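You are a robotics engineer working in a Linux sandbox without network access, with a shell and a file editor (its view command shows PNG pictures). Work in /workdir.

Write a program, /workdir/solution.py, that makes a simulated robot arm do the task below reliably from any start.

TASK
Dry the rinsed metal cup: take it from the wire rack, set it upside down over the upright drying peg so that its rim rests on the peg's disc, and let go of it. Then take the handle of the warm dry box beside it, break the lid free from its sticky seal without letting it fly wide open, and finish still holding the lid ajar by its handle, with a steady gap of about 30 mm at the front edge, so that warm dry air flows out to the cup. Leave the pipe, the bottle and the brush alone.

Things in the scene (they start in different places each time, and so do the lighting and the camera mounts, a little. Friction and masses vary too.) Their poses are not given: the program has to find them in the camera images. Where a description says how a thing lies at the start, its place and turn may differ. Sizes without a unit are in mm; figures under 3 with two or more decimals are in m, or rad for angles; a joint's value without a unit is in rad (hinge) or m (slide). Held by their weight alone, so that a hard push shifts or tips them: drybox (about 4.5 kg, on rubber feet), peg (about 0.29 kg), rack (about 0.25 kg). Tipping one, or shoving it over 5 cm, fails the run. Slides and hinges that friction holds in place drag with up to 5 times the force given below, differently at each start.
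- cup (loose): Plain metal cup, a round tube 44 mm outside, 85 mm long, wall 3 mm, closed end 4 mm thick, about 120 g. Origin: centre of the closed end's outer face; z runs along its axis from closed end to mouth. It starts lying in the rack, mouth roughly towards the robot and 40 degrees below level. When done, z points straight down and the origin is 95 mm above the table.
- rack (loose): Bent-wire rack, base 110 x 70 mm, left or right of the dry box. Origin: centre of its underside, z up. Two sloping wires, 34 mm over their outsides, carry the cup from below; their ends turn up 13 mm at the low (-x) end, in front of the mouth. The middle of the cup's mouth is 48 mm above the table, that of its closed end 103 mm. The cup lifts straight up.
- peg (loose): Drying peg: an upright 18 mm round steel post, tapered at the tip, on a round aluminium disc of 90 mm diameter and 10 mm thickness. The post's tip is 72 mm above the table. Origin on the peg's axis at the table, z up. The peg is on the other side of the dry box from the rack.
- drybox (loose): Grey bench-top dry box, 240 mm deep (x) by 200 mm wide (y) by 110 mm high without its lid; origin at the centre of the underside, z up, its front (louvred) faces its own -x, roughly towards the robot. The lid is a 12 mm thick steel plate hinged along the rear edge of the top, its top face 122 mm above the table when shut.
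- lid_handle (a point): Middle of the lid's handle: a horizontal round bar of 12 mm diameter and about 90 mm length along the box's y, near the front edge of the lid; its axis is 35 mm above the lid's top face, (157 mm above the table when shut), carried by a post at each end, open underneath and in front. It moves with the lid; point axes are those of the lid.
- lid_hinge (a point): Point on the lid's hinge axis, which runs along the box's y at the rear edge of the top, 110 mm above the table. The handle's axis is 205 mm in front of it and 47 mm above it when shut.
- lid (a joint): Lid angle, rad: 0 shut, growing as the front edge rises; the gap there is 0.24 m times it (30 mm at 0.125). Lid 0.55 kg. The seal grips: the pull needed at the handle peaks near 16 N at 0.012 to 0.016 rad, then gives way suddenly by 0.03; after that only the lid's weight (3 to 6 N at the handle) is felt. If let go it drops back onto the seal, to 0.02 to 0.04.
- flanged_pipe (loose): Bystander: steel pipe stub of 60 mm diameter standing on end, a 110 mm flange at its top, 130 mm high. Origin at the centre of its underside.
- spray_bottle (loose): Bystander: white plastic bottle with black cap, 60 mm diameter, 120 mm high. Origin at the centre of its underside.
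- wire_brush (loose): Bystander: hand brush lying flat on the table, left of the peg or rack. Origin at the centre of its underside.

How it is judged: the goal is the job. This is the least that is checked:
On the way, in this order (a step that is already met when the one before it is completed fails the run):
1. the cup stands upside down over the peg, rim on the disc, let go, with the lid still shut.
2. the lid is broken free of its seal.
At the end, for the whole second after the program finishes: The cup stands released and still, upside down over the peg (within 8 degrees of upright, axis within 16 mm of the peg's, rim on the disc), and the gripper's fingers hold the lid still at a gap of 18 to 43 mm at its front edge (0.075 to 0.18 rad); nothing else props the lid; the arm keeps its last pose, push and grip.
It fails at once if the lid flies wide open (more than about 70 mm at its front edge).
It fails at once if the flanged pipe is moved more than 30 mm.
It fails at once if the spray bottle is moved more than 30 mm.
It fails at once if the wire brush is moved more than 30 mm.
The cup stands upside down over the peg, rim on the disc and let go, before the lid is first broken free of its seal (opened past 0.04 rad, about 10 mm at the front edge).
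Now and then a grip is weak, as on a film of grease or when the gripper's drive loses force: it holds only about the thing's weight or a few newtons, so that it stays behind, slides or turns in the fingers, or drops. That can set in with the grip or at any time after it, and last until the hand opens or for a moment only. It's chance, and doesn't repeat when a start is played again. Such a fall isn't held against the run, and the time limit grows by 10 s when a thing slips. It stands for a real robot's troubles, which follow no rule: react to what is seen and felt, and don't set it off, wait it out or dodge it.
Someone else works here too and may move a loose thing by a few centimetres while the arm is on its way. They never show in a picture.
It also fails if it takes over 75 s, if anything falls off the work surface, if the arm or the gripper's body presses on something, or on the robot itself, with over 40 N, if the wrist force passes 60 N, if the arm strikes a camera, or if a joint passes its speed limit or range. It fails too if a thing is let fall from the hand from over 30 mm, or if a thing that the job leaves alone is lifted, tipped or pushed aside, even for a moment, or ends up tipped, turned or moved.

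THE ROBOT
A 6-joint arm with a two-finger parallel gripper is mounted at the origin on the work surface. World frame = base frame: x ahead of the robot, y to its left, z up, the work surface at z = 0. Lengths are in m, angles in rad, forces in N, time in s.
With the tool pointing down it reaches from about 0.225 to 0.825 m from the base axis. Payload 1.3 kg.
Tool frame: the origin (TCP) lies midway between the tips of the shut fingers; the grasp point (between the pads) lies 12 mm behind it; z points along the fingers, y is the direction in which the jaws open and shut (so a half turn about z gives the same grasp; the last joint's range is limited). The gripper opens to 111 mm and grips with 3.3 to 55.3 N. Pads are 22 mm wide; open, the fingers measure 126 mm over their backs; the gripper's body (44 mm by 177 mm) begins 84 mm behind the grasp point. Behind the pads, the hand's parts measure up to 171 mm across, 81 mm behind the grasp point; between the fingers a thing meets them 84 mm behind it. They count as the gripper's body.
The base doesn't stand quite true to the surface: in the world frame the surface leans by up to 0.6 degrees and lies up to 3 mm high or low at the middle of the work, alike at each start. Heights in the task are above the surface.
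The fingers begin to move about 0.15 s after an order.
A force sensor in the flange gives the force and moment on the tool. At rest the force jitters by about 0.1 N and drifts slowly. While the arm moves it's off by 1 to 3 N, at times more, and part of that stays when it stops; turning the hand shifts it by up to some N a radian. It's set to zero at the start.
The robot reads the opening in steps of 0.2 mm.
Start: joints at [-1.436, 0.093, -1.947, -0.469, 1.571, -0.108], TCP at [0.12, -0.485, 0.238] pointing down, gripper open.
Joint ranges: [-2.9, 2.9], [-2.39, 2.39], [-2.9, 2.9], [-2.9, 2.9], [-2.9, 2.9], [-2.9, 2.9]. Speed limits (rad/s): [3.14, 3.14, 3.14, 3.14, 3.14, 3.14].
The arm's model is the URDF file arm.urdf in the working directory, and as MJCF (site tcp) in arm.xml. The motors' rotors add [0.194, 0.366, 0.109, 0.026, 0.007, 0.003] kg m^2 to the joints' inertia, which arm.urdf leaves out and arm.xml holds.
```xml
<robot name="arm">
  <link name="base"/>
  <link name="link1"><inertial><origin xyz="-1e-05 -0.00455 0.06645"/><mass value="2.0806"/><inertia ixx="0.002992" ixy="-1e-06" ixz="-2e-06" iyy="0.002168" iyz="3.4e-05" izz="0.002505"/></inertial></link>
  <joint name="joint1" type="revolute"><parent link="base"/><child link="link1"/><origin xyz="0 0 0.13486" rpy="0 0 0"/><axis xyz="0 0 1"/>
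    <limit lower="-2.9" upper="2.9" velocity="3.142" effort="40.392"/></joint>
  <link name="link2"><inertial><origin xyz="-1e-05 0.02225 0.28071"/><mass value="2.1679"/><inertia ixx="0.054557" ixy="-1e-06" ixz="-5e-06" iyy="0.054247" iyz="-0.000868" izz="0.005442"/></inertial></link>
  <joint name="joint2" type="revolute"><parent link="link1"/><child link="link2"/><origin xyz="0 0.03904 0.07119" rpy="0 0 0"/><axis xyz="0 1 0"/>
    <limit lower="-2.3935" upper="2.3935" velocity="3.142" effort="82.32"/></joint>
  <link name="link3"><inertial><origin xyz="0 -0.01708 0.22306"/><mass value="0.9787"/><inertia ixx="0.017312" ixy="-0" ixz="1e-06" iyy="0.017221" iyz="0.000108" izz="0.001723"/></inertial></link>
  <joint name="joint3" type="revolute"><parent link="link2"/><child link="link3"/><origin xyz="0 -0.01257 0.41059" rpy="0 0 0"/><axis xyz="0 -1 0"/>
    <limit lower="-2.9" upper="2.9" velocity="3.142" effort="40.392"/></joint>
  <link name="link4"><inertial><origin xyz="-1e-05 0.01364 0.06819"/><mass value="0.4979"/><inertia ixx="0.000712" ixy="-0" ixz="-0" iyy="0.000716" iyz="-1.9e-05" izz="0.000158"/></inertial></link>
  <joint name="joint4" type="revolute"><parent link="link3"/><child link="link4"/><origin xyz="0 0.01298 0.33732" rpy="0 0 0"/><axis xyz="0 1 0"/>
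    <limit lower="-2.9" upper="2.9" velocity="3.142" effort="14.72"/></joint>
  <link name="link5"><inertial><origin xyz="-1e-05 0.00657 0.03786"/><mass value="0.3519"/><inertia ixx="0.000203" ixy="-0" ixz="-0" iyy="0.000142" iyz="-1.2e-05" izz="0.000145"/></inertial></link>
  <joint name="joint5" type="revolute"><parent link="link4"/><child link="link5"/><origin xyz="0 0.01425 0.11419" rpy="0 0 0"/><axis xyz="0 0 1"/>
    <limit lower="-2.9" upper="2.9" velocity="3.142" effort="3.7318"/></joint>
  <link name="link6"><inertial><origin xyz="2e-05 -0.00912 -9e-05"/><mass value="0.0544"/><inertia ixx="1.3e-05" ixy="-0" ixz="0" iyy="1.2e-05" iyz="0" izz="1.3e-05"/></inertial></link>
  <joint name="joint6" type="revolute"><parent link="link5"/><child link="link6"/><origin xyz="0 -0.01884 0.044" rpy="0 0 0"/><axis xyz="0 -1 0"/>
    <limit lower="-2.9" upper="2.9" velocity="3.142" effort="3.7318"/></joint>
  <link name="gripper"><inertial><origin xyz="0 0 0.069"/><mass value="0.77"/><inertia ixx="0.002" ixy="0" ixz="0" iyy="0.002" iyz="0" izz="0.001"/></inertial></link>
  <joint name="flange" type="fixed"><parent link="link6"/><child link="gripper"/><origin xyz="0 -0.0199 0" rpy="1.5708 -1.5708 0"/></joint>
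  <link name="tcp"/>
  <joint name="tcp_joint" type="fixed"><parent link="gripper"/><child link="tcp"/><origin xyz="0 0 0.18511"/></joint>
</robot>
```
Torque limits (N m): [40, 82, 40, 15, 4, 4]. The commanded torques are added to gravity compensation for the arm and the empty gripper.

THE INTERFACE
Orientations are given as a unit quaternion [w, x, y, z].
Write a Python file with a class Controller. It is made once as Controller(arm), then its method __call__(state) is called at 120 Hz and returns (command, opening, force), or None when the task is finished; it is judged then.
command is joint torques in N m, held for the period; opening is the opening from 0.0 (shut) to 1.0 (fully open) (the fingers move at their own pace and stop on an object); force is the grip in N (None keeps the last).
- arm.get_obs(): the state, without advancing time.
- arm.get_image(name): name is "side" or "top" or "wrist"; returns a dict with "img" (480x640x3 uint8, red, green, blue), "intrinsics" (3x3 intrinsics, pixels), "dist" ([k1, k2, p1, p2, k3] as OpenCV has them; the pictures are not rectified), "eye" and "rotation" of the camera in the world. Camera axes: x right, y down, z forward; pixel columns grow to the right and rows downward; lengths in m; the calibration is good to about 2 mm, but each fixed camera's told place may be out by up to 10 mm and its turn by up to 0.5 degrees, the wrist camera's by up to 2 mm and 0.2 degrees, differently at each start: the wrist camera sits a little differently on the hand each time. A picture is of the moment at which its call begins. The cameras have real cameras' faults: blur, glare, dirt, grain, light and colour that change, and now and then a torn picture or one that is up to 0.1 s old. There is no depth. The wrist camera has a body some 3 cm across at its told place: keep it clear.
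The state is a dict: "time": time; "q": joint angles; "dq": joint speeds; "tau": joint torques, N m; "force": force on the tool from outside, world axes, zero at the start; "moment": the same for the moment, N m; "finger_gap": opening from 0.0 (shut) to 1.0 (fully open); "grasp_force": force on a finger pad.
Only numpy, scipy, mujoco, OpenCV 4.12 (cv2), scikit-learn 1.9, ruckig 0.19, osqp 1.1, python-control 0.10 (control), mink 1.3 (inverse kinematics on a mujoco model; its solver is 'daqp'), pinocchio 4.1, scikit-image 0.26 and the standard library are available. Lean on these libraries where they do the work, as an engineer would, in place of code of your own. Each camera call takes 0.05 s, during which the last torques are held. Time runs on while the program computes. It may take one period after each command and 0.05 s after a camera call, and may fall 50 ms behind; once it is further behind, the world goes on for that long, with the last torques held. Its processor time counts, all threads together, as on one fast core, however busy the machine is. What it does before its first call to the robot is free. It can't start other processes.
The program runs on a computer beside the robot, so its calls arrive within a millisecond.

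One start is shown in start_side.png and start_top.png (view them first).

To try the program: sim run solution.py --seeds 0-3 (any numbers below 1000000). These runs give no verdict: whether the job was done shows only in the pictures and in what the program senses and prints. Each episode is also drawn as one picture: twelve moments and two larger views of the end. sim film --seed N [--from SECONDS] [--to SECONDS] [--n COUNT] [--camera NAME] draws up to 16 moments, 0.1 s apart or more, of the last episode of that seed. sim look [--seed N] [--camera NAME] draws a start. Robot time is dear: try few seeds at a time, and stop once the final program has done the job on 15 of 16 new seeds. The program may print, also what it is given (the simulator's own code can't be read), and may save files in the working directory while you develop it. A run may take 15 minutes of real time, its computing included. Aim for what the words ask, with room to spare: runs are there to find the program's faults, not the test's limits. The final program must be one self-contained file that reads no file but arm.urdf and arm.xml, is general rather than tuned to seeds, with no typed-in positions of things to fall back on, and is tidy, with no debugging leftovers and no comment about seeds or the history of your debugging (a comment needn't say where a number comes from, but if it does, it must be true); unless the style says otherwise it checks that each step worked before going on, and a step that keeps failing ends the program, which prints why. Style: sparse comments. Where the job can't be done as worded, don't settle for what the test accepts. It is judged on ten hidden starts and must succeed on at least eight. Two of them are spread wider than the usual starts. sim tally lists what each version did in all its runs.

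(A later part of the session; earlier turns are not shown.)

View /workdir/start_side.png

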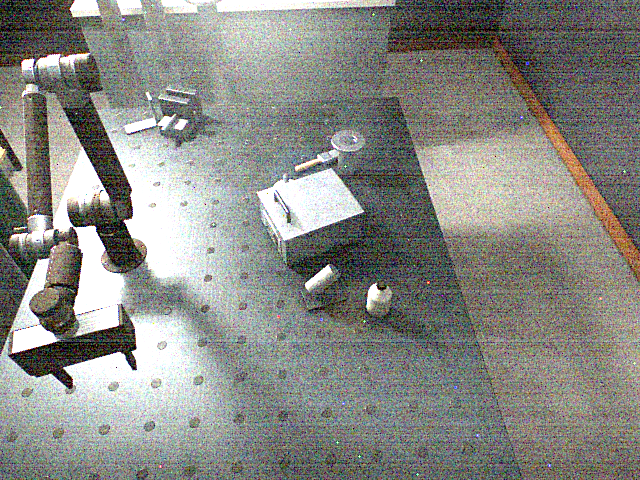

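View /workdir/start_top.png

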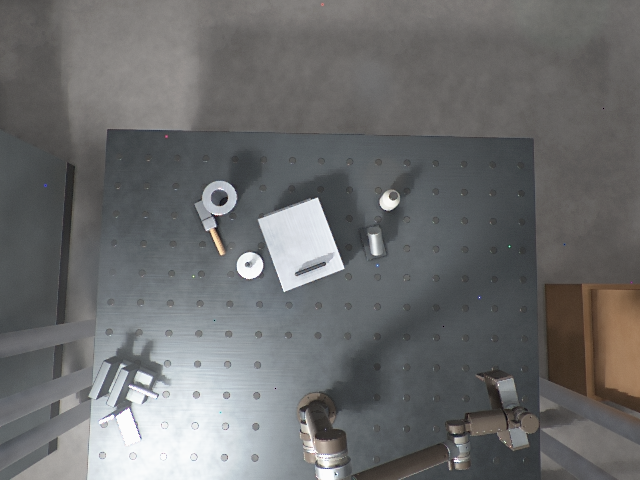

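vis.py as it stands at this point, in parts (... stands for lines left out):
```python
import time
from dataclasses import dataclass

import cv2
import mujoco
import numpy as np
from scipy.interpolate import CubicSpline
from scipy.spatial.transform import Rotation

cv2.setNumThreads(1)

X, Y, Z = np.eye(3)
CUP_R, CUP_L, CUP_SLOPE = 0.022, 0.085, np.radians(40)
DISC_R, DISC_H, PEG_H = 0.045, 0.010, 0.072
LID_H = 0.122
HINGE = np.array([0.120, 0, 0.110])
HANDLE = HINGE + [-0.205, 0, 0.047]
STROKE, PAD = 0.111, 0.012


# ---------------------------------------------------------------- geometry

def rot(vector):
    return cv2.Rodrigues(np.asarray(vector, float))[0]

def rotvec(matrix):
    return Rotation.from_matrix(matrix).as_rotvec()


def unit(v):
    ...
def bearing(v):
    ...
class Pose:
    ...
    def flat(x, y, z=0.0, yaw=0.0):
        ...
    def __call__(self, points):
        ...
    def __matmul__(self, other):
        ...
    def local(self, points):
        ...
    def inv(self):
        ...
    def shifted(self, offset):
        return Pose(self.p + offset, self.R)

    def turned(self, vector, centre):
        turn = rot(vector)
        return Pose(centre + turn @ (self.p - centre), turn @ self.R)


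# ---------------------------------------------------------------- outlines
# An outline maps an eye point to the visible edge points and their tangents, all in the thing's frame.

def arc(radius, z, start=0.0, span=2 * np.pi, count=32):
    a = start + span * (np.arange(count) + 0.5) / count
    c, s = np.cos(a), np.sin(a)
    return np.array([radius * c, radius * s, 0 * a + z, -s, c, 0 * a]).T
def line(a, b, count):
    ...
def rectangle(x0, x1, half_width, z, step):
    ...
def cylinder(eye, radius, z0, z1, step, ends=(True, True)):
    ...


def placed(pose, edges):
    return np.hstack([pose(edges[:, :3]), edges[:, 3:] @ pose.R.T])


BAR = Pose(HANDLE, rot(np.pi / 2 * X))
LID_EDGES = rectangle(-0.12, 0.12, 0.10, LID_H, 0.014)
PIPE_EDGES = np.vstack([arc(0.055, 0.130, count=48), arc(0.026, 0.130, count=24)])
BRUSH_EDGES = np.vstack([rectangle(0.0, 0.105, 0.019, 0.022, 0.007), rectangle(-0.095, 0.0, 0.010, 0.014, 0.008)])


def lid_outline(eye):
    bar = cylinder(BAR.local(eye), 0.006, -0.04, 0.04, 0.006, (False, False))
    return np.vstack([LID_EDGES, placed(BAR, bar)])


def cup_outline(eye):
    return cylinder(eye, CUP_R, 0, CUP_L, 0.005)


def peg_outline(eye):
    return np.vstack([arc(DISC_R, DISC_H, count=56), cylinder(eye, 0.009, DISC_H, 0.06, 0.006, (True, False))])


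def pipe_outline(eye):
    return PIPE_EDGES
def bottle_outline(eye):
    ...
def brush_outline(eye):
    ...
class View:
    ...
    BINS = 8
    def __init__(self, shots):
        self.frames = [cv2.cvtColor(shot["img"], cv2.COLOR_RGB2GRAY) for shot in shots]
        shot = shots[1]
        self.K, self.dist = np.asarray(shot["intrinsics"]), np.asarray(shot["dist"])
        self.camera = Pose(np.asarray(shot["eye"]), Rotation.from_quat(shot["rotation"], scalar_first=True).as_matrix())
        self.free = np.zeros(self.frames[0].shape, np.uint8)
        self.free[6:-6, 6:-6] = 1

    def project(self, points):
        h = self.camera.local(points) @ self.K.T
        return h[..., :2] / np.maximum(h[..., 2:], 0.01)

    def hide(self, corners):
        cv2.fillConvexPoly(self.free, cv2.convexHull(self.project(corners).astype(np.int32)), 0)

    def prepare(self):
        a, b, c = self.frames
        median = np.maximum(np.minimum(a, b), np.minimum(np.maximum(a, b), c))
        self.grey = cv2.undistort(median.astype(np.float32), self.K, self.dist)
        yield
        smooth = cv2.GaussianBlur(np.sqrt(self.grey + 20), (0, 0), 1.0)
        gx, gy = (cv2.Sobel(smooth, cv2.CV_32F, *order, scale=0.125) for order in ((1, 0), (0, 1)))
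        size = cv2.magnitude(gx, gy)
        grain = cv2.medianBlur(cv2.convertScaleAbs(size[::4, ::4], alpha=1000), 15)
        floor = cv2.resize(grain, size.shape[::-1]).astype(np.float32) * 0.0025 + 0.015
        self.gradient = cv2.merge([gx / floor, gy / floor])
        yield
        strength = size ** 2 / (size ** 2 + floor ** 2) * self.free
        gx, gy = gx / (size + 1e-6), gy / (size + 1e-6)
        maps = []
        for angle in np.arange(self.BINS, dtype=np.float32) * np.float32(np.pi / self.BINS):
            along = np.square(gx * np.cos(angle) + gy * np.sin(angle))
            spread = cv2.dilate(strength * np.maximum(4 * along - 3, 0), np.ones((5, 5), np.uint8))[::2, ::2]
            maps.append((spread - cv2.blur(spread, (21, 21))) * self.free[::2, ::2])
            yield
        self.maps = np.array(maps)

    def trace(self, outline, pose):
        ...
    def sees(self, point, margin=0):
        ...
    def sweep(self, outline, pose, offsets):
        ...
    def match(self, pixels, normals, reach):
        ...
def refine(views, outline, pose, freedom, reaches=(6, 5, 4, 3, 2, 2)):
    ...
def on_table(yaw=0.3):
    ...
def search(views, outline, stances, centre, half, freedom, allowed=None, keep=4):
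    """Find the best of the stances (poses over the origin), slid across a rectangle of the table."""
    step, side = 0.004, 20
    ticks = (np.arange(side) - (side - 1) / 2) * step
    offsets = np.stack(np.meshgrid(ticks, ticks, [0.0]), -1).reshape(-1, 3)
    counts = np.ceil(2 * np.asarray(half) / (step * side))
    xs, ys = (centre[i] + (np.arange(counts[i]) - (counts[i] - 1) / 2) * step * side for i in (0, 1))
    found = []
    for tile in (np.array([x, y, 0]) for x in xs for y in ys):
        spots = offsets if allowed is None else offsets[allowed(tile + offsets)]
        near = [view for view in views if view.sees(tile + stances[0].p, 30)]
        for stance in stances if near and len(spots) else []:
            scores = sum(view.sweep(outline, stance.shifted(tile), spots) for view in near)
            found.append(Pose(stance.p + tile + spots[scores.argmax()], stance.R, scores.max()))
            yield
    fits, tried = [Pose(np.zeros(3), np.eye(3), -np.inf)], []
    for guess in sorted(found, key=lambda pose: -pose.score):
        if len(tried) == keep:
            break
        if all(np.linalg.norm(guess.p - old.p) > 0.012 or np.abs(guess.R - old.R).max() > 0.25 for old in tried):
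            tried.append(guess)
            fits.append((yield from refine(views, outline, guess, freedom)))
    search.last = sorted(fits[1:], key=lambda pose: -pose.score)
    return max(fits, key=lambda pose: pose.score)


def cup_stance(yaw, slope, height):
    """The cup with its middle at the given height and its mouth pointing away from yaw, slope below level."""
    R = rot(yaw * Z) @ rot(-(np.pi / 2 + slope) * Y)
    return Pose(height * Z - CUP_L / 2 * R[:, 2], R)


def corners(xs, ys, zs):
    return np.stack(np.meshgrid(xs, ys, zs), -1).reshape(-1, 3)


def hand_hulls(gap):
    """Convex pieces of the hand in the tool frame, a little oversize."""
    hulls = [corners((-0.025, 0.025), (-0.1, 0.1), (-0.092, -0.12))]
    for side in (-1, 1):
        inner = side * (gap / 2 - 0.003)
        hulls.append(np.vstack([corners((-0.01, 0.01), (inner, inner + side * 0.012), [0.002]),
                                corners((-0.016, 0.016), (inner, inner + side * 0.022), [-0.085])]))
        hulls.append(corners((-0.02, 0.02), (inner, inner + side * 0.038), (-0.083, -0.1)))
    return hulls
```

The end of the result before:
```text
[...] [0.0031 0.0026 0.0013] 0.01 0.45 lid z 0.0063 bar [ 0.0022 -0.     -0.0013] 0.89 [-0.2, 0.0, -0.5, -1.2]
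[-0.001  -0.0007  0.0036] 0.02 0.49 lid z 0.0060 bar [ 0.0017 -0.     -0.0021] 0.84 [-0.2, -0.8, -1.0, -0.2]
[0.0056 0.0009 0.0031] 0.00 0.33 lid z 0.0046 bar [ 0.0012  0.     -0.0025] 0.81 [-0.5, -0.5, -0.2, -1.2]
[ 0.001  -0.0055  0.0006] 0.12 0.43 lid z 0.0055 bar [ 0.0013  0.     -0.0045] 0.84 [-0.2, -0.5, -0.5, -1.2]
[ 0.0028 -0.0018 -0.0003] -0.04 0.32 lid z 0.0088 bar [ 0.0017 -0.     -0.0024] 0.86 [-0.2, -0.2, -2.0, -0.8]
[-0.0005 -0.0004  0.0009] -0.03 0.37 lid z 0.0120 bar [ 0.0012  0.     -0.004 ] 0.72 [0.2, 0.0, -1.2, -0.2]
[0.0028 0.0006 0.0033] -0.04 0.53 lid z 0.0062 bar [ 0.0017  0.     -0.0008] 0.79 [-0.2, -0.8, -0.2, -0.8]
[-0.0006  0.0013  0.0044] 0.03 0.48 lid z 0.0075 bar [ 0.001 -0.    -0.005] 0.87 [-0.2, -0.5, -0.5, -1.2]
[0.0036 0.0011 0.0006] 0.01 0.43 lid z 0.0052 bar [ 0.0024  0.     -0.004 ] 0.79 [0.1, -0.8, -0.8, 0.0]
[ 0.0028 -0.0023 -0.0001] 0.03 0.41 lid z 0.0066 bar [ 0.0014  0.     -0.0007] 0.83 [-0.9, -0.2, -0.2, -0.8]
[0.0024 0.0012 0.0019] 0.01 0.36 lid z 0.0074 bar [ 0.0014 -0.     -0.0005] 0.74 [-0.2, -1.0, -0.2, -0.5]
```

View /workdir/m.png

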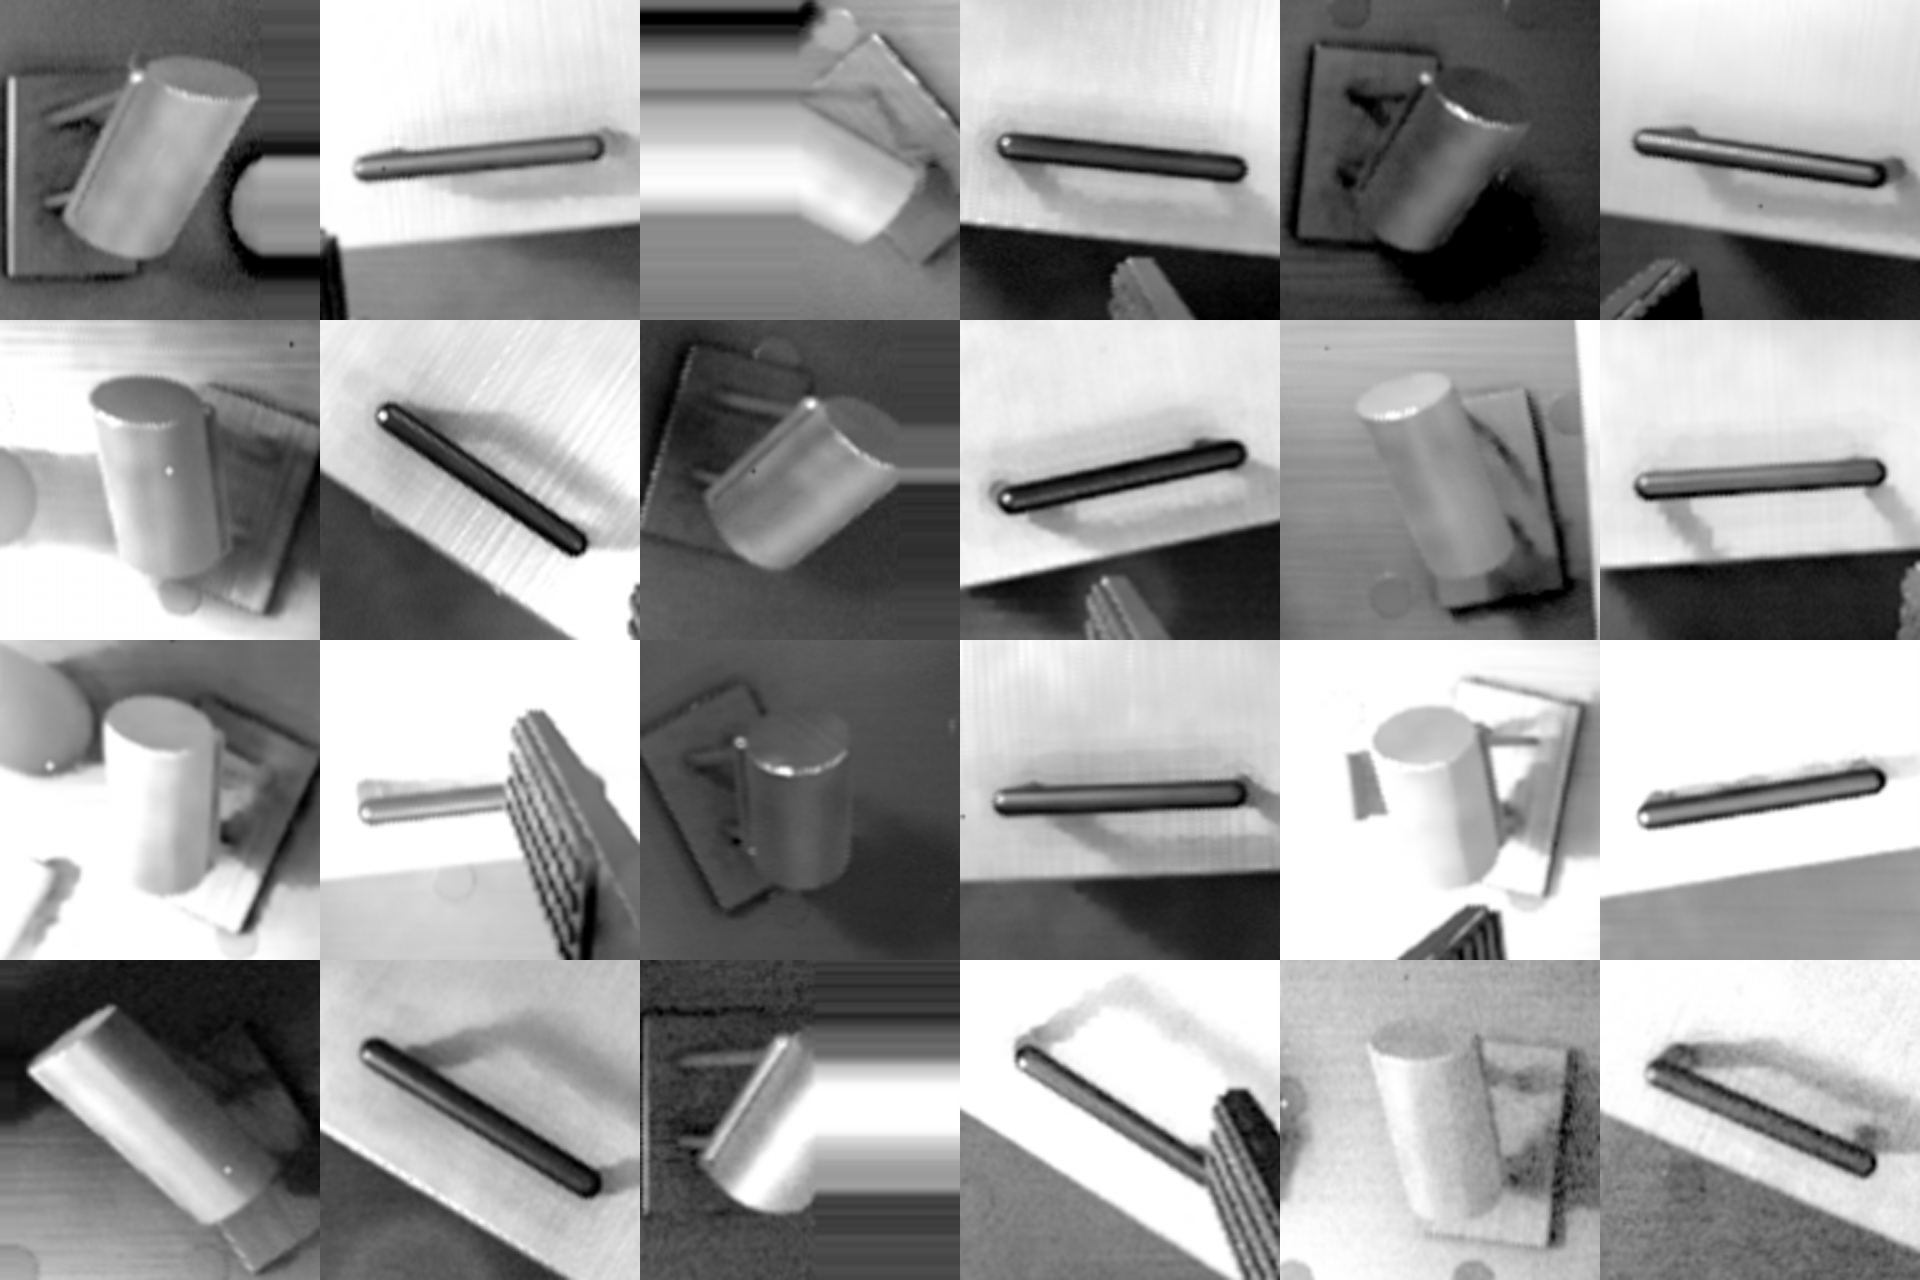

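```bash
cd /workdir; python - <<'E'
s=open('vis.py').read()
s=s.replace("import time\n",'"""Stand the cup over the drying peg, then hold the dry box\'s lid ajar."""\nimport time\nfrom collections import deque\n',1)
s=s.replace("import CubicSpline","import BPoly, CubicSpline")
s=s.replace("    search.last = sorted(fits[1:], key=lambda pose: -pose.score)\n","")
s=s.replace("rectangle(-0.12, 0.12, 0.10, LID_H, 0.014)","rectangle(-0.124, 0.121, 0.101, LID_H, 0.010)")
s=s.replace("    return Rotation.from_matrix(matrix).as_rotvec()","    return cv2.Rodrigues(matrix)[0].ravel()")
s=s.replace("STROKE, PAD = 0.111, 0.012\n",'''AJAR = 0.125
STROKE, PAD = 0.111, 0.012
CUP_OPENING, BAR_OPENING = 0.072, 0.050
CUP_GRIP, BAR_GRIP = 40.0, 55.0
WORK_AREA = (0.56, 0.0), (0.32, 0.68)


class Setback(Exception):
    """A step did not work, but may be tried again."""


class Failure(Exception):
    """The job cannot go on."""
''')
a=s.index("def cup_stance"); b=s.index("def hand_hulls"); blk=s[a:b]; s=s[:a]+s[b:]
s=s.replace("# ---------------------------------------------------------------- outlines",blk+"# ---------------------------------------------------------------- outlines")
s=s.replace("LID_EDGES =","RACKED = cup_stance(0, CUP_SLOPE, 0.0755)\nRACK_EDGES = placed(RACKED.inv(), rectangle(-0.053, 0.057, 0.035, 0.005, 0.006))\nLID_EDGES =",1)
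s=s.replace("def peg_outline",'''def with_cup(eye, edges):
    """The cup's outline and those of the edges that it does not hide."""
    axis = np.linspace(0.01, CUP_L - 0.01, 6)[:, None] * Z - eye
    miss = (axis ** 2).sum(1) - (unit(edges[:, :3] - eye) @ axis.T) ** 2
    return np.vstack([cup_outline(eye), edges[miss.min(1) > (CUP_R + 0.002) ** 2]])


def racked_outline(eye):
    return with_cup(eye, RACK_EDGES)


def disc_outline(eye):
    return arc(DISC_R, DISC_H, count=56)


def peg_outline''').replace("np.vstack([arc(DISC_R, DISC_H, count=56),","np.vstack([disc_outline(eye),")
s=s[:s.index("def hand_hulls")]
s+='''# ---------------------------------------------------------------- planning

DOWN = rot(np.pi * X)
ELBOW_UP = np.array([0, 0.2, -1.8, -0.45, np.pi / 2, 0])
Q_LOW = np.array([-2.7, -1.2, -2.65, -2.3, 0.35, -2.5])
Q_HIGH = np.array([2.7, 1.7, -0.3, 1.3, 2.75, 2.5])

# Solids as (centre, half sizes); two half sizes mean an upright cylinder.
SOLIDS = {
    "box": [((0, 0, 0.061), (0.126, 0.102, 0.061)), ((-0.085, 0, 0.14), (0.008, 0.052, 0.024))],
    "pipe": [((0, 0, 0.065), (0.030, 0.065)), ((0, 0, 0.122), (0.055, 0.008))],
    "bottle": [((0, 0, 0.06), (0.030, 0.06))],
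    "brush": [((0.005, 0, 0.015), (0.105, 0.02, 0.015))],
    "peg": [((0, 0, 0.005), (DISC_R, 0.005)), ((0, 0, PEG_H / 2), (0.009, PEG_H / 2))],
    "rack": [((0, 0, 0.003), (0.055, 0.035, 0.003)), ((0.01, 0, 0.043), (0.042, 0.017, 0.043))],
}


def hand_hulls(gap):
    """Convex pieces of the hand that hide the scene from the wrist camera, in the tool frame."""
    hulls = [corners((-0.02, 0.019), (-0.1, 0.1), (-0.096, -0.12))]
    for side in (-1, 1):
        inner = side * (gap / 2 - 0.002)
        hulls.append(np.vstack([corners((-0.009, 0.009), (inner, inner + side * 0.011), [0.002]),
                                corners((-0.015, 0.015), (inner, inner + side * 0.021), [-0.085])]))
        hulls.append(corners((-0.019, 0.019), (inner, inner + side * 0.038), (-0.086, -0.1)))
    return hulls


def hand_spheres(gap, camera, held):
    """The hand, its camera and what it holds as rows of (centre, radius), in the tool frame."""
    parts = [(corners((-0.014, 0.014), np.linspace(-0.082, 0.082, 11), (-0.103, -0.13, -0.155)), 0.010),
             (camera.p[None], 0.025), (corners([0], [0], (-0.18, -0.22)), 0.042)]
    for depth in np.linspace(0.004, 0.085, 7):
        radius = 0.004 + 0.05 * depth
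        parts.append((corners((-0.007, 0.007), (-gap / 2 - radius, gap / 2 + radius), [-depth]), radius))
    if held is not None:
        parts.append((held(np.vstack([arc(CUP_R, z, count=8)[:, :3] for z in (0, CUP_L / 2, CUP_L)])), 0.002))
    return np.vstack([np.column_stack([points, np.full(len(points), radius)]) for points, radius in parts])


def distance_to(things, points):
    nearest = np.full(len(points), np.inf)
    for name, pose in things.items():
        local = pose.local(points)
        for centre, half in SOLIDS[name]:
            d = np.abs(local - centre)
            if len(half) == 2:
                d = np.column_stack([np.hypot(d[:, 0], d[:, 1]), d[:, 2]])
            d -= half
            nearest = np.minimum(nearest, np.linalg.norm(np.maximum(d, 0), axis=1) + np.minimum(d.max(1), 0))
    return nearest


class Kinematics:
    def __init__(self):
        self.model = mujoco.MjModel.from_xml_path("arm.xml")
        self.model.opt.gravity[:] = 0
        self.data = mujoco.MjData(self.model)

    def tool(self, q):
        self.data.qpos[:] = q
        mujoco.mj_kinematics(self.model, self.data)
        return Pose(self.data.site_xpos[0].copy(), self.data.site_xmat[0].reshape(3, 3).copy())

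    def arm_points(self, q):
        self.tool(q)
        elbow, wrist, last = (self.data.body(name).xpos for name in ("link3", "link4", "link6"))
        return np.vstack([np.linspace(elbow, wrist, 7), np.linspace(wrist, last, 5)])

    def nearest(self, goal, q):
        """The joint angles within the working ranges that come closest to the goal."""
        J = np.zeros((6, 6))
        for _ in range(30):
            pose = self.tool(q)
            error = np.concatenate([goal.p - pose.p, rotvec(goal.R @ pose.R.T)])
            if np.abs(error).max() < 2e-5:
                break
            mujoco.mj_comPos(self.model, self.data)
            mujoco.mj_jacSite(self.model, self.data, J[:3], J[3:], 0)
            step = J.T @ np.linalg.solve(J @ J.T + 1e-4 * np.eye(6), error)
            q = np.clip(q + step / max(1, np.abs(step).max() / 0.5), Q_LOW, Q_HIGH)
        return q

    def solve(self, goal, q=None):
        if q is None:
            q = ELBOW_UP.copy()
            q[0] = bearing(goal.p)
            q[5] = np.clip(rotvec(self.tool(q).R.T @ goal.R)[2], Q_LOW[5], Q_HIGH[5])
        q = self.nearest(goal, q)
        pose = self.tool(q)
        return q if max(np.abs(pose.p - goal.p).max(), np.abs(pose.R - goal.R).max()) < 1e-3 else None

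    def inertial_torque(self, q, velocity, acceleration):
        self.data.qpos[:], self.data.qvel[:], self.data.qacc[:] = q, velocity, acceleration
        mujoco.mj_inverse(self.model, self.data)
        return self.data.qfrc_inverse


# ---------------------------------------------------------------- the arm

class Robot:
    """Joint servo and basic actions. Actions are generators that yield once per control period."""
    KP = np.array([500, 1400, 700, 150, 25, 12.0])
    KD = np.array([22, 45, 15, 3.2, 0.6, 0.25])
    DRY = np.array([1.6, 5.5, 3.0, 1.0, 0.12, 0.12])
    VISCOUS = np.array([1, 1, 1, 0.3, 0.2, 0.25])
    SPEED_SCALE = np.array([0.975, 0.985, 0.975, 0.93, 0.88, 0.8])
    DEADBAND = np.array([0.8, 0.3, 0.4, 0.6, 2, 3]) * 1e-3
    WINDUP = np.array([3, 8, 5, 2, 0.6, 0.4])
    TORQUE = np.array([40, 82, 40, 14.5, 3.7, 3.7])

    def __init__(self, arm):
        self.arm, self.kin = arm, Kinematics()
        self.state = arm.get_obs()
        self.target, self.motor = self.state["q"].copy(), self.state["q"].copy()
        self.velocity, self.acceleration, self.integral = np.zeros((3, 6))
        self.opening, self.grip = STROKE, CUP_GRIP
        self.history = deque([self.state], maxlen=16)
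        self.servo_time = self.time
        self.camera = None

    @property
    def time(self):
        return self.state["time"]

    @property
    def gap(self):
        return self.state["finger_gap"] * STROKE

    @property
    def tool(self):
        return self.kin.tool(self.state["q"])

    def force(self, periods=4):
        return np.mean([state["force"] for state in list(self.history)[-periods:]], axis=0)

    def sense(self, state):
        self.state = state
        self.history.append(state)

    def command(self):
        dt, self.servo_time = min(self.time - self.servo_time, 1 / 60), self.time
        # The gears have backlash, so the stiff loop closes on an estimate of the motor angle.
        speed = self.state["dq"] / self.SPEED_SCALE
        self.motor += dt * (speed + 5 * (self.state["q"] - self.motor - dt * speed))
        error = self.target - self.motor
        self.integral += 4 * dt * self.KP * (error - np.clip(error, -self.DEADBAND, self.DEADBAND))
        self.integral = np.clip(self.integral, -self.WINDUP, self.WINDUP)
        torque = (self.kin.inertial_torque(self.target, self.velocity, self.acceleration)
                  + self.DRY * np.tanh(self.velocity / 0.01) + self.VISCOUS * self.velocity
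                  + self.KP * error + self.KD * (self.velocity - speed) + self.integral)
        return np.clip(torque, -self.TORQUE, self.TORQUE), self.opening / STROKE, self.grip

    def wait(self, seconds, until=lambda: False):
        end = self.time + seconds
        while self.time < end and not until():
            yield

    def think(self, work):
        while True:
            end = time.process_time() + 0.005
            try:
                while time.process_time() < end:
                    next(work)
            except StopIteration as done:
                return done.value
            yield

    def follow(self, path, duration, until=lambda: False):
        """Run a joint path over 0..1 with minimum jerk; True if it was stopped early."""
        yield
        start, u, stopped = self.time, 0, False
        while u < 1 and not (stopped := until()):
            u = min(1, (self.time - start) / duration)
            s = u ** 3 * (10 - 15 * u + 6 * u * u)
            rate = 30 * (u * (1 - u)) ** 2 / duration
            change = 60 * u * (1 - u) * (1 - 2 * u) / duration ** 2
            self.target, self.velocity = path(s), path(s, 1) * rate
            self.acceleration = path(s, 1) * change + path(s, 2) * rate ** 2
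            yield
        self.velocity, self.acceleration = np.zeros((2, 6))
        return stopped

    def slide(self, goal, duration, force_limit=np.inf, until=lambda: False):
        """Move the tool in a straight line; True if a force or the condition stopped it."""
        start, rest = self.kin.tool(self.target), self.force(16)
        turn, knots, qs = rotvec(goal.R @ start.R.T), np.linspace(0, 1, 5), [self.target]
        for s in knots[1:]:
            qs.append(self.kin.nearest(Pose(start.p + s * (goal.p - start.p), rot(s * turn) @ start.R), qs[-1]))
        duration = max(duration, 5 * np.abs(np.diff(qs, axis=0)).max())
        return (yield from self.follow(CubicSpline(knots, qs), duration,
                                       lambda: until() or np.linalg.norm(self.force() - rest) > force_limit))

    def settle(self):
        yield from self.wait(0.15)
        yield from self.wait(0.5, lambda: np.ptp([state["q"] for state in self.history], axis=0).max() < 0.0015)

    def open(self, width):
        self.opening = width
        yield from self.wait(1.2, lambda: abs(self.gap - width) < 0.003)

    def close(self, width, grip):
        """Shut the fingers; True if they stopped on something of the given width."""
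        self.opening, self.grip = 0.0, grip
        yield from self.wait(0.35)
        yield from self.wait(1.2, lambda: np.ptp([state["finger_gap"] for state in self.history]) < 0.003)
        return abs(self.gap - width) < 0.004

    def look(self):
        yield from self.settle()
        shots, tools = [], []
        for _ in range(3):
            tools.append(self.tool)
            shots.append(self.arm.get_image("wrist"))
            self.sense(self.arm.get_obs())
            yield
        view = View(shots)
        self.camera = tools[1].inv() @ view.camera
        for hull in hand_hulls(self.gap):
            view.hide(tools[1](hull))
        yield from self.think(view.prepare())
        return view
'''
s=s.replace('''self.project(corners).astype(np.int32)), 0)
''','''self.project(points).astype(np.int32)), 0)
        self.maps *= self.free[::2, ::2]
''').replace("def hide(self, corners)","def hide(self, points)").replace("        self.free[6:-6, 6:-6] = 1\n","        self.free[6:-6, 6:-6] = 1\n        self.maps = np.zeros((self.BINS, *self.free[::2, ::2].shape), np.float32)\n")
s=s.replace("        maps = []\n        for angle in np.arange(self.BINS, dtype=np.float32) * np.float32(np.pi / self.BINS):","        for i, angle in enumerate(np.linspace(0, np.pi, self.BINS, endpoint=False, dtype=np.float32)):").replace("maps.append((spread - cv2.blur(spread, (21, 21))) * self.free[::2, ::2])","self.maps[i] = (spread - cv2.blur(spread, (21, 21))) * self.free[::2, ::2]").replace("        self.maps = np.array(maps)\n","")
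open('part1.py','w').write(s)
E
cat > part2.py <<'E'


# ---------------------------------------------------------------- the job

UPRIGHT = [Pose.flat(0, 0)]
OUTLINES = {"box": lid_outline, "pipe": pipe_outline, "peg": peg_outline, "bottle": bottle_outline,
            "brush": brush_outline}
ANY_WAY = np.diag([0.02, 0.02, 0.01, 0.2, 0.2, 0.2])
CUP_HULL = np.vstack([arc(CUP_R + 0.002, z, count=16)[:, :3] for z in (-0.001, CUP_L + 0.001)])


def convincing(fit, quality=0.4):
    return fit.quality > quality and fit.score > 10


def apart(a, b):
    return np.linalg.norm((a.p - b.p)[:2])


def track(views, outline, pose, turns=(0,)):
    """Find a thing again that may have been shifted by a few centimetres."""
    stances = [Pose(pose.p[2] * Z, rot(turn * Z) @ pose.R) for turn in turns]
    freedom = on_table(0.3 * (len(turns) > 1)) * [1, 1, 0.25, 1, 1, 1]
    stayed = yield from refine(views, outline, pose, freedom)
    moved = yield from search(views, outline, stances, pose.p, (0.08, 0.08), freedom, keep=3)
    return moved if moved.score > stayed.score + 3 else stayed


def hide_thing(views, name, pose):
    for centre, half in SOLIDS[name]:
        if len(half) == 2:
            hull = np.vstack([arc(half[0] + 0.003, z, count=16)[:, :3] for z in (-half[1], half[1])])
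        else:
            hull = corners(*((-size - 0.002, size + 0.002) for size in half))
        for view in views:
            if view.sees(pose(centre), 200):
                view.hide(pose(hull + centre))


class Job:
    def __init__(self, robot):
        self.robot, self.kin = robot, robot.kin
        self.things = {}
        self.cup = None
        self.racked = True
        self.held = None

    def run(self):
        yield from self.retry("finding the things", self.survey, 3)
        yield from self.retry("standing the cup over the peg", self.dry_cup, 5)
        yield from self.retry("holding the lid ajar", self.open_lid, 5)

    def retry(self, what, step, tries):
        for attempt in range(tries):
            try:
                return (yield from step(attempt))
            except Setback as why:
                print(f"{self.robot.time:.1f} s: {why}")
        raise Failure(f"{what} failed {tries} times")

    # ---- getting about

    def clearance(self, q, spheres, ignore=()):
        arm = self.kin.arm_points(q)
        points = np.vstack([self.kin.tool(q)(spheres[:, :3]), arm])
        radii = np.concatenate([spheres[:, 3], np.full(len(arm), 0.05)])
        things = {name: pose for name, pose in self.things.items() if name not in ignore}
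        # The table's height is well known, so the hand may come nearer to it than to things.
        return min((distance_to(things, points) - radii).min(), 3 * (points[:, 2] - radii).min())

    def spheres(self, gap, held=None):
        return hand_spheres(gap, self.robot.camera, held)

    def route(self, goal):
        """The lowest arch from the present joint angles to the goal that keeps clear of everything."""
        start = self.robot.target
        ends = self.kin.tool(start), self.kin.tool(goal)
        if not self.things:
            return BPoly(np.array([start, goal])[:, None], [0, 1])
        spheres = self.spheres(max(self.robot.gap, self.robot.opening), self.held)
        room = [self.clearance(q, spheres) - 0.003 for q in (start, goal)]
        for height in (0, *np.arange(0.2, 0.45, 0.04)):
            a, b = (self.kin.nearest(end.shifted(max(0, height - end.p[2]) * Z), q)
                    for end, q in zip(ends, (start, goal)))
            path = BPoly(np.array([start, a, a, b, b, goal] if height else [start, goal])[:, None], [0, 1])
            for q in path(np.linspace(0, 1, 25)[1:-1]):
                yield
                p = self.kin.tool(q).p
                wanted = min(0.035, *(r + 0.2 * np.linalg.norm(p - end.p) for r, end in zip(room, ends)))
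                if self.clearance(q, spheres) < wanted:
                    break
            else:
                return path
        raise Setback("found no clear way for the arm")

    def travel(self, goal):
        path = yield from self.robot.think(self.route(goal))
        qs = path(np.linspace(0, 1, 13))
        length = np.linalg.norm(np.diff([self.kin.tool(q).p for q in qs], axis=0), axis=1).sum()
        swing = np.abs(np.diff(qs, axis=0)).max() * 12
        yield from self.robot.follow(path, max(0.4, 2.1 * np.sqrt(length), swing))

    def look_at(self, point, offset):
        """A picture of the point, taken from about the given offset from it."""
        R = rot(bearing(point) * Z) @ DOWN
        sight = R @ self.robot.camera.R @ unit(np.array([0, -0.17, 1]))
        R = Rotation.align_vectors(-unit(offset), sight)[0].as_matrix() @ R
        goal = Pose(point + offset - R @ self.robot.camera.p, R)
        q = ELBOW_UP + bearing(point) * np.eye(6)[0]
        for rise in np.arange(0, 0.2, 0.02):
            q = self.kin.nearest(goal.shifted(rise * unit(offset)), q)
            if self.clearance(q, self.spheres(STROKE)) > 0.04:
                break
        yield from self.travel(q)
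        return (yield from self.robot.look())

    # ---- finding things

    def overview(self, stations):
        views = []
        if abs(self.robot.target[0] - stations[0][0]) > abs(self.robot.target[0] - stations[-1][0]):
            stations = stations[::-1]
        for angle, reach in stations:
            goal = Pose(rot(angle * Z) @ [reach, 0, 0.39], rot(0.6 * angle * Z) @ rot(-0.22 * Y) @ DOWN)
            yield from self.travel(self.kin.solve(goal))
            views.append((yield from self.robot.look()))
        return views

    def survey(self, attempt):
        self.things = {}
        spread, reach = [(0.48, 0.48), (0.7, 0.42), (0.3, 0.56)][attempt]
        views = yield from self.overview([(-spread, reach + 0.01), (0, reach - 0.01), (spread, reach + 0.03)])
        yield from self.robot.think(self.find_things(views))

    def find_things(self, views):
        stances = [Pose.flat(0, 0, yaw=yaw) for yaw in np.arange(-1.2, 1.21, 0.06)]
        box = yield from search(views[1:2], lid_outline, stances, WORK_AREA[0], (0.2, 0.28), on_table())
        box = yield from refine(views, lid_outline, box, on_table())
        if not convincing(box):
            raise Setback("did not find the dry box")
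        self.things["box"] = box
        hide_thing(views, "box", box)
        for name in ("pipe", "peg", "bottle"):
            fit = yield from search(views, OUTLINES[name], UPRIGHT, *WORK_AREA, on_table(0), self.vacant)
            if convincing(fit, 0.45):
                self.things[name] = fit
                hide_thing(views, name, fit)
        if "peg" not in self.things:
            raise Setback("did not find the peg")
        left = max(views, key=lambda view: view.camera.p[1])
        stances = [Pose.flat(0, 0, yaw=yaw) for yaw in np.arange(0, 2 * np.pi, 0.1)]
        brush = yield from search([left], brush_outline, stances, *WORK_AREA, on_table(),
                                  lambda points: self.vacant(points) & (points[:, 1] > box.p[1] + 0.15))
        if convincing(brush, 0.58):
            self.things["brush"] = brush
            hide_thing(views, "brush", brush)
        peg_side = self.things["peg"].p[1] - box.p[1]
        stances = [Pose.flat(0, 0, yaw=yaw) @ RACKED for yaw in np.arange(-1.35, 1.36, 0.135)]
        cup = yield from search(views, racked_outline, stances, *WORK_AREA, on_table(), keep=10,
                                allowed=lambda points: self.vacant(points) & ((points[:, 1] - box.p[1]) * peg_side < 0))
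        if not convincing(cup, 0.3):
            raise Setback("did not find the cup")
        self.note_cup(cup)

    def vacant(self, points):
        return distance_to(self.things, points) > 0.015

    def note_cup(self, cup):
        self.cup = cup
        if self.racked:
            self.things["rack"] = cup @ RACKED.inv()

    def refresh(self, view, names=("box", "pipe", "bottle")):
        """Notice obstacles in the picture that someone has moved."""
        for name in names:
            if name in self.things and view.sees(self.things[name].p + 0.1 * Z, 100):
                turns = np.arange(-3, 4) * 0.06 if name == "box" else (0,)
                fit = yield from track([view], OUTLINES[name], self.things[name], turns)
                if convincing(fit, 0.6) and fit.score > 20 and apart(fit, self.things[name]) > 0.006:
                    self.things[name] = fit

    # ---- the cup

    def dry_cup(self, attempt):
        if self.held is None:
            if attempt:
                yield from self.find_cup()
                if self.seated():
                    return
            yield from self.pick()
        yield from self.place()
        yield from self.check_placed()

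    def set_down_options(self, held):
        """The best tool pose, with its merit and joint angles, for standing the held cup on the disc."""
        peg, spheres, best = self.things["peg"], self.spheres(CUP_OPENING), (-np.inf, None, None)
        for yaw in np.arange(0, 2 * np.pi, np.pi / 12):
            goal = Pose(peg.p + (DISC_H + CUP_L) * Z, rot(yaw * Z) @ DOWN) @ held.inv()
            q = self.kin.solve(goal)
            yield
            if q is not None and self.kin.solve(goal.shifted(0.09 * Z), q) is not None:
                best = max(best, (self.merit(q, spheres, ("peg",)), goal, q), key=lambda option: option[0])
        return best

    def merit(self, q, spheres, ignore):
        room = self.clearance(q, spheres, ignore)
        if room < 0.002:
            return -np.inf
        strain = 0.1 * (q[4] - np.pi / 2) ** 2 + 0.08 * q[5] ** 2 + 0.1 * (q[2] + 1.6) ** 4
        return np.log(min(room, 0.03)) - strain

    def plan_grasp(self):
        axis, spheres, options = self.cup.R[:, 2], self.spheres(CUP_OPENING), []
        if axis[2] > 0.5:
            raise Failure("the cup stands mouth up, and cannot be turned over in one grip")
        if axis[2] < -0.95:
            sides = [unit(np.cross(axis, rot(yaw * Z) @ X)) for yaw in np.arange(0, 2 * np.pi, np.pi / 6)]
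        else:
            sides = [unit(np.cross(Z, axis))]
        for lean in np.radians(np.arange(10, 66, 7.5)):
            for flip in (1, -1):
                grasps = [(-np.inf, None, None)]
                for side in sides:
                    z = rot(lean * side) @ axis
                    goal = Pose(self.cup(0.024 * Z) + (PAD + 0.002) * z,
                                np.column_stack([np.cross(flip * side, z), flip * side, z]))
                    q = self.kin.solve(goal)
                    before = None if q is None else self.kin.solve(self.before(goal), q)
                    yield
                    if before is not None:
                        ignore = ("rack",) if self.racked else ()
                        grasps.append((min(self.merit(at, spheres, ignore) for at in (q, (q + before) / 2, before)),
                                       goal, before))
                merit, goal, before = max(grasps, key=lambda option: option[0])
                if merit > -np.inf:
                    merit += (yield from self.set_down_options(goal.inv() @ self.cup))[0]
                    options.append((merit - (lean - 0.65) ** 2, goal, before))
        merit, goal, before = max(options, key=lambda option: option[0], default=(-np.inf, None, None))
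        if merit == -np.inf:
            raise Setback("found no clear grasp on the cup")
        return goal, before

    @staticmethod
    def before(grasp):
        return grasp.shifted(0.05 * Z - 0.03 * grasp.R[:, 2])

    def track_cup(self, views):
        outline = racked_outline if self.racked else cup_outline
        return (yield from self.robot.think(track(views, outline, self.cup, np.arange(-4, 5) * 0.1)))

    def pick(self):
        robot, views = self.robot, []
        for _ in range(4):
            robot.opening = STROKE
            above = yield from self.look_at(self.cup(CUP_L / 2 * Z), 0.3 * Z + 0.03 * self.cup.R[:, 2])
            fit = yield from self.track_cup([above])
            if not convincing(fit, 0.3):
                raise Setback("the cup is not where it was seen")
            self.note_cup(fit)
            yield from robot.think(self.refresh(above))
            grasp, before = yield from robot.think(self.plan_grasp())
            robot.opening = CUP_OPENING
            yield from self.travel(before)
            near = yield from robot.look()
            fit = yield from self.track_cup([near])
            if not convincing(fit) or apart(fit, self.cup) < 0.008:
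                break
            print(f"{robot.time:.1f} s: the cup has been moved")
            self.note_cup(fit)
        else:
            raise Setback("the cup does not stay put")
        if self.racked:
            fit = yield from robot.think(refine([above, near], racked_outline, self.cup, on_table()))
            grasp = fit @ self.cup.inv() @ grasp
            self.note_cup(fit)
        if (yield from robot.slide(grasp, 1.0, 10)):
            yield from self.let_go(CUP_OPENING)
            raise Setback("touched something on the way to the cup")
        if not (yield from robot.close(2 * CUP_R, CUP_GRIP)):
            yield from self.let_go(CUP_OPENING)
            raise Setback("the fingers missed the cup")
        self.held = robot.tool.inv() @ self.cup
        yield from self.check_grip((yield from robot.look()))
        yield from robot.slide(grasp.shifted(0.025 * Z), 0.5)
        if (yield from self.check_grip((yield from robot.look()))) > 0.005:
            yield from robot.slide(grasp, 0.8, 6)
            yield from self.let_go(CUP_OPENING)
            raise Setback("the cup slipped as it was lifted")

    def check_grip(self, view):
        tool = view.camera @ self.robot.camera.inv()
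        cup = tool @ self.held
        x, y, z = tool.R.T
        freedom = np.array([[*0.01 * x, 0, 0, 0], [*0.002 * y, 0, 0, 0], [*0.01 * z, 0, 0, 0], [0, 0, 0, *0.03 * y]])
        fit = yield from self.robot.think(refine([view], cup_outline, cup, freedom, (10, 8, 6, 4, 3, 2)))
        self.held = tool.inv() @ fit
        print('held', self.held.p, self.held.R[:, 2], fit.quality)
        return np.linalg.norm(fit.p - cup.p)

    def let_go(self, width):
        yield from self.robot.open(width)
        self.held = None
        yield from self.robot.slide(self.before(self.kin.tool(self.robot.target)), 0.7)

    def lookout(self, goal, q):
        """Joint angles near the goal from which the camera sees the peg past the held cup."""
        back = -0.07 * unit(goal.R[:, 0] * [1, 1, 0])
        for rise in np.arange(0.1, 0.24, 0.02):
            q = self.kin.nearest(goal.shifted(back + rise * Z), q)
            if self.clearance(q, self.spheres(2 * CUP_R, self.held)) > 0.03:
                break
        return q

    def place(self):
        robot = self.robot
        _, goal, q = yield from robot.think(self.set_down_options(self.held))
        yield from self.travel(self.lookout(goal, q))
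        view = yield from robot.look()
        if abs(robot.gap - 2 * CUP_R) > 0.006:
            raise Failure("dropped")
        yield from self.check_grip(view)
        view.hide((robot.tool @ self.held)(CUP_HULL))
        peg = yield from robot.think(track([view], peg_outline, self.things["peg"]))
        self.things["peg"] = peg
        _, goal, q = yield from robot.think(self.set_down_options(self.held))
        yield from self.travel(self.kin.solve(goal.shifted(0.078 * Z), q))
        yield from robot.settle()
        hit = yield from robot.slide(goal.shifted(0.008 * Z), 1.3, 7)
        hit = hit or (yield from robot.slide(goal.shifted(-0.01 * Z), 1.2, 5))
        print('landed', hit, robot.tool.p - goal.p)
        self.cup, self.racked = robot.tool @ self.held, False
        yield from self.let_go(CUP_OPENING)

    def seated(self):
        peg = self.things["peg"]
        return (apart(self.cup, peg) < 0.014 and self.cup.R[2, 2] < -0.99
                and abs(self.cup.p[2] - peg.p[2] - DISC_H - CUP_L) < 0.007)

    def check_placed(self):
        peg = self.things["peg"]
        view = yield from self.look_at(peg.p + 0.04 * Z, 0.32 * Z - 0.1 * unit(peg.p))
        self.cup = yield from self.robot.think(track([view], cup_outline, Pose(peg.p + (DISC_H + CUP_L) * Z, DOWN)))
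        view.hide(self.cup(CUP_HULL))
        self.things["peg"] = yield from self.robot.think(track([view], disc_outline, peg))
        if not self.seated():
            raise Failure("the cup is not standing over the peg")

    # ---- the lid

    def open_lid(self, attempt):
        robot, box = self.robot, self.things["box"]
        robot.opening = STROKE
        above = yield from self.look_at(box(HANDLE + 0.04 * X), 0.3 * Z)
        box = yield from robot.think(track([above], lid_outline, box, np.arange(-5, 6) * 0.05))
        self.things["box"] = box
        grips = [Pose(HANDLE - 0.018 * Z, rot(-0.06 * Y) @ rot(turn * Z) @ DOWN) for turn in (-np.pi / 2, np.pi / 2)]
        grip = max(grips, key=lambda grip: (box @ grip).R[:, 0] @ box(HANDLE * [1, 1, 0]))
        robot.opening = BAR_OPENING
        yield from self.travel(self.kin.solve((box @ grip).shifted(0.06 * Z)))
        near = yield from robot.look()
        fit = yield from robot.think(track([near], lid_outline, box, np.arange(-3, 4) * 0.05))
        box = yield from robot.think(refine([above, near], lid_outline, box, on_table()))
        yield from robot.slide(box @ grip, 0.9, 10)
        print((yield from robot.close(0.012, BAR_GRIP)), robot.gap)
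        view = yield from robot.look()
        box = yield from robot.think(refine([view], lid_outline, box, on_table() * [1, 1, 0.1, 1, 1, 1]))
        start = robot.tool

        def at(angle):
            return start.shifted(box.turned(angle * box.R[:, 1], box(HINGE))(HANDLE) - box(HANDLE))
        yield from robot.slide(at(0.06), 1.6, 40)
        yield from robot.slide(at(AJAR), 0.9, 40)
        view = yield from robot.look()
        lid = box.turned(AJAR * box.R[:, 1], box(HINGE))
        y = box.R[:, 1]
        lid = yield from robot.think(refine([view], lid_outline, lid, 0.1 * np.array([[*np.cross(y, lid.p - box(HINGE)), *y]])))
        print('angle', rotvec(box.R.T @ lid.R), robot.tool.p - at(AJAR).p)


class Controller:
    def __init__(self, arm):
        self.robot = Robot(arm)
        self.steps = Job(self.robot).run()

    def __call__(self, state):
        self.robot.sense(state)
        try:
            next(self.steps)
        except StopIteration:
            return None
        except Failure as why:
            print(f"{self.robot.time:.1f} s: stopping: {why}")
            return None
        return self.robot.command()
E
cat > devtail.py <<'E'

import pickle as _pk, sys as _sys, traceback as _tb
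np.set_printoptions(precision=4,suppress=True,linewidth=150)
_D=dict(log=[],views=[],fits=[]); _R=[None]; _depth=[0]
_vi=View.__init__
def _init(s,shots):
    _vi(s,shots); s.idx=len(_D['views']); r=_R[0]; t=r.tool
    _D['views'].append(dict(shots=shots,t=r.time,tool=(t.p,t.R),gap=r.gap))
View.__init__=_init
def _wrap(name):
    f=globals()[name]
    def g(views,outline,*a,**k):
        _depth[0]+=1
        r=yield from f(views,outline,*a,**k)
        _depth[0]-=1
        if not _depth[0]:
            _D['fits'].append(dict(t=_R[0].time,f=name,o=outline.__name__,p=r.p,R=r.R,s=r.score,q=r.quality,px={v.idx:v.trace(outline,r)[1] for v in views}))
        return r
    globals()[name]=g
for _n in ('refine','search','track'): _wrap(_n)
_C=Controller
class Controller(_C):
    def __init__(s,arm):
        super().__init__(arm); _R[0]=s.robot; s.saved=False
    def save(s):
        import os
        k=int(_D['views'][0]['shots'][0]['img'].sum()%100000); _pk.dump(_D,open(f'runs/{k}.pkl','wb')); print('ID',k)
    def __call__(s,st):
        try: o=super().__call__(st)
        except Exception: print(_tb.format_exc()); o=None
        r=s.robot
        _D['log'].append(np.r_[r.time,r.tool.p,r.kin.tool(r.target).p,st['force'],r.gap,st['grasp_force'],st['q'],st['moment']])
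        if o is None or (r.time>74 and not s.saved and not r.velocity.any()): s.saved=True; s.save()
        return o
E
cat > show.py <<'E'
import pickle,sys,numpy as np,cv2,matplotlib; matplotlib.use('Agg'); import matplotlib.pyplot as P
np.set_printoptions(precision=4,suppress=True,linewidth=150)
D=pickle.load(open(f'runs/{sys.argv[1]}.pkl','rb'));L=np.array(D['log']);t=L[:,0]
v0=int(sys.argv[2]) if len(sys.argv)>2 else 3; n=int(sys.argv[3]) if len(sys.argv)>3 else 12
f,a=P.subplots(5,1,figsize=(18,12),sharex=True)
a[0].plot(t,L[:,1:4]);a[1].plot(t,1e3*(L[:,1:4]-L[:,4:7]));a[2].plot(t,L[:,7:10]);a[3].plot(t,L[:,10]*1e3,t,L[:,11]);a[4].plot(t,L[:,12:18])
for x in a:x.grid()
P.tight_layout();P.savefig('p.png',dpi=90)
for f in D['fits']: print('%.1f'%f['t'],f['f'],f['o'],list(f['px']),f['p'],f['R'][:,2],'yaw %.3f s %.0f q %.2f'%(np.arctan2(-f['R'][0,1],f['R'][1,1]),f['s'],f['q']))
I=[]
for i,v in list(enumerate(D['views']))[v0:v0+n]:
    s=v['shots'][1]; im=cv2.undistort(s['img'],s['intrinsics'],s['dist'])[...,::-1]; im=((im/255)**.7*255).astype(np.uint8).copy()
    for f in D['fits']:
        for u in f['px'].get(i,[]):
            if np.abs(u).max()<2000: cv2.circle(im,tuple((u*16).astype(int).tolist()),14,(0,0,255),-1,cv2.LINE_AA,4)
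    cv2.putText(im,'%d t=%.1f'%(i,v['t']),(5,470),0,.7,(0,255,255),2); I.append(im[:,80:560] if n>6 else im)
c=4 if n>6 else 3
while len(I)%c: I.append(I[0]*0)
cv2.imwrite('m.png',np.vstack([np.hstack(I[i:i+c]) for i in range(0,len(I),c)]))
E
mkdir -p runs; cat part1.py part2.py > solution.py; cat solution.py devtail.py > dev.py; time sim run dev.py --seeds 0 | tee out.txt; python show.py $(grep -oP 'ID \K\d+' out.txt)
```

```text
seed 0: ran (23.77 s)
  peaks (forces smoothed over 0.04 s; joint_speed as a share of its limit): {'wrist_N': 5.35, 'joint_speed': 0.65}
  printed:
    held [ 0.0113  0.0004 -0.0315] [-0.5463 -0.0008  0.8376] 0.584985010074089
    held [ 0.0113  0.0003 -0.0315] [-0.5474 -0.0008  0.8369] 0.5476974145112282
    held [ 0.0116  0.0003 -0.0317] [-0.5385 -0.0008  0.8426] 0.25484867559873886
    landed True [ 0.0015 -0.0015 -0.0029]
    22.5 s: stopping: the cup is not standing over the peg
    ID 41182
seed 0 drawn, picture: /workdir/pics/film_17_0.png
1 run
5.6 search lid_outline [1] [ 0.5627 -0.1021  0.0038] [0. 0. 1.] yaw -0.430 s 83 q 0.91
5.6 refine lid_outline [0, 1, 2] [ 0.5627 -0.1021  0.003 ] [0. 0. 1.] yaw -0.431 s 173 q 0.77
5.7 search pipe_outline [0, 1, 2] [0.6921 0.3847 0.0004] [0. 0. 1.] yaw -0.000 s 25 q 0.83
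5.8 search peg_outline [0, 1, 2] [ 0.4413 -0.285   0.0022] [0. 0. 1.] yaw -0.000 s 87 q 0.81
6.0 search bottle_outline [0, 1, 2] [ 0.5803 -0.3295  0.0034] [0. 0. 1.] yaw -0.000 s 58 q 0.64
6.8 search brush_outline [2] [ 0.4363  0.5172 -0.0006] [0. 0. 1.] yaw -2.471 s 13 q 0.37
8.1 search racked_outline [0, 1, 2] [0.5809 0.2966 0.1039] [-0.6472  0.4099 -0.6428] yaw -0.565 s 66 q 0.49
9.4 track racked_outline [3] [0.5816 0.2963 0.1039] [-0.6563  0.395  -0.6428] yaw -0.542 s 64 q 0.70
9.4 track pipe_outline [3] [0.6921 0.3847 0.0004] [0. 0. 1.] yaw -0.000 s 0 q 0.00
11.5 track racked_outline [4] [0.5801 0.2974 0.1033] [-0.6517  0.4027 -0.6428] yaw -0.553 s 34 q 0.54
11.5 refine racked_outline [3, 4] [0.5813 0.2964 0.1041] [-0.6541  0.3988 -0.6428] yaw -0.548 s 86 q 0.60
13.3 refine cup_outline [5] [0.5799 0.297  0.1027] [-0.6592  0.4019 -0.6355] yaw -0.548 s 11 q 0.58
14.2 refine cup_outline [6] [0.5791 0.2965 0.1262] [-0.6616  0.4021 -0.6329] yaw -0.551 s 10 q 0.55
17.1 refine cup_outline [7] [ 0.374  -0.2674  0.1982] [ 0.0106 -0.0069 -0.9999] yaw -0.258 s 2 q 0.25
17.1 track peg_outline [7] [ 0.4402 -0.2859  0.0022] [0. 0. 1.] yaw -0.000 s 23 q 0.73
22.5 track cup_outline [8] [ 0.521  -0.3031  0.0973] [ 0. -0. -1.] yaw -3.142 s 8 q 0.30
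22.5 track disc_outline [8] [ 0.4403 -0.2847  0.0023] [0. 0. 1.] yaw -0.000 s 31 q 0.68

real	0m32.247s
user	0m0.029s
sys	0m0.003s
```

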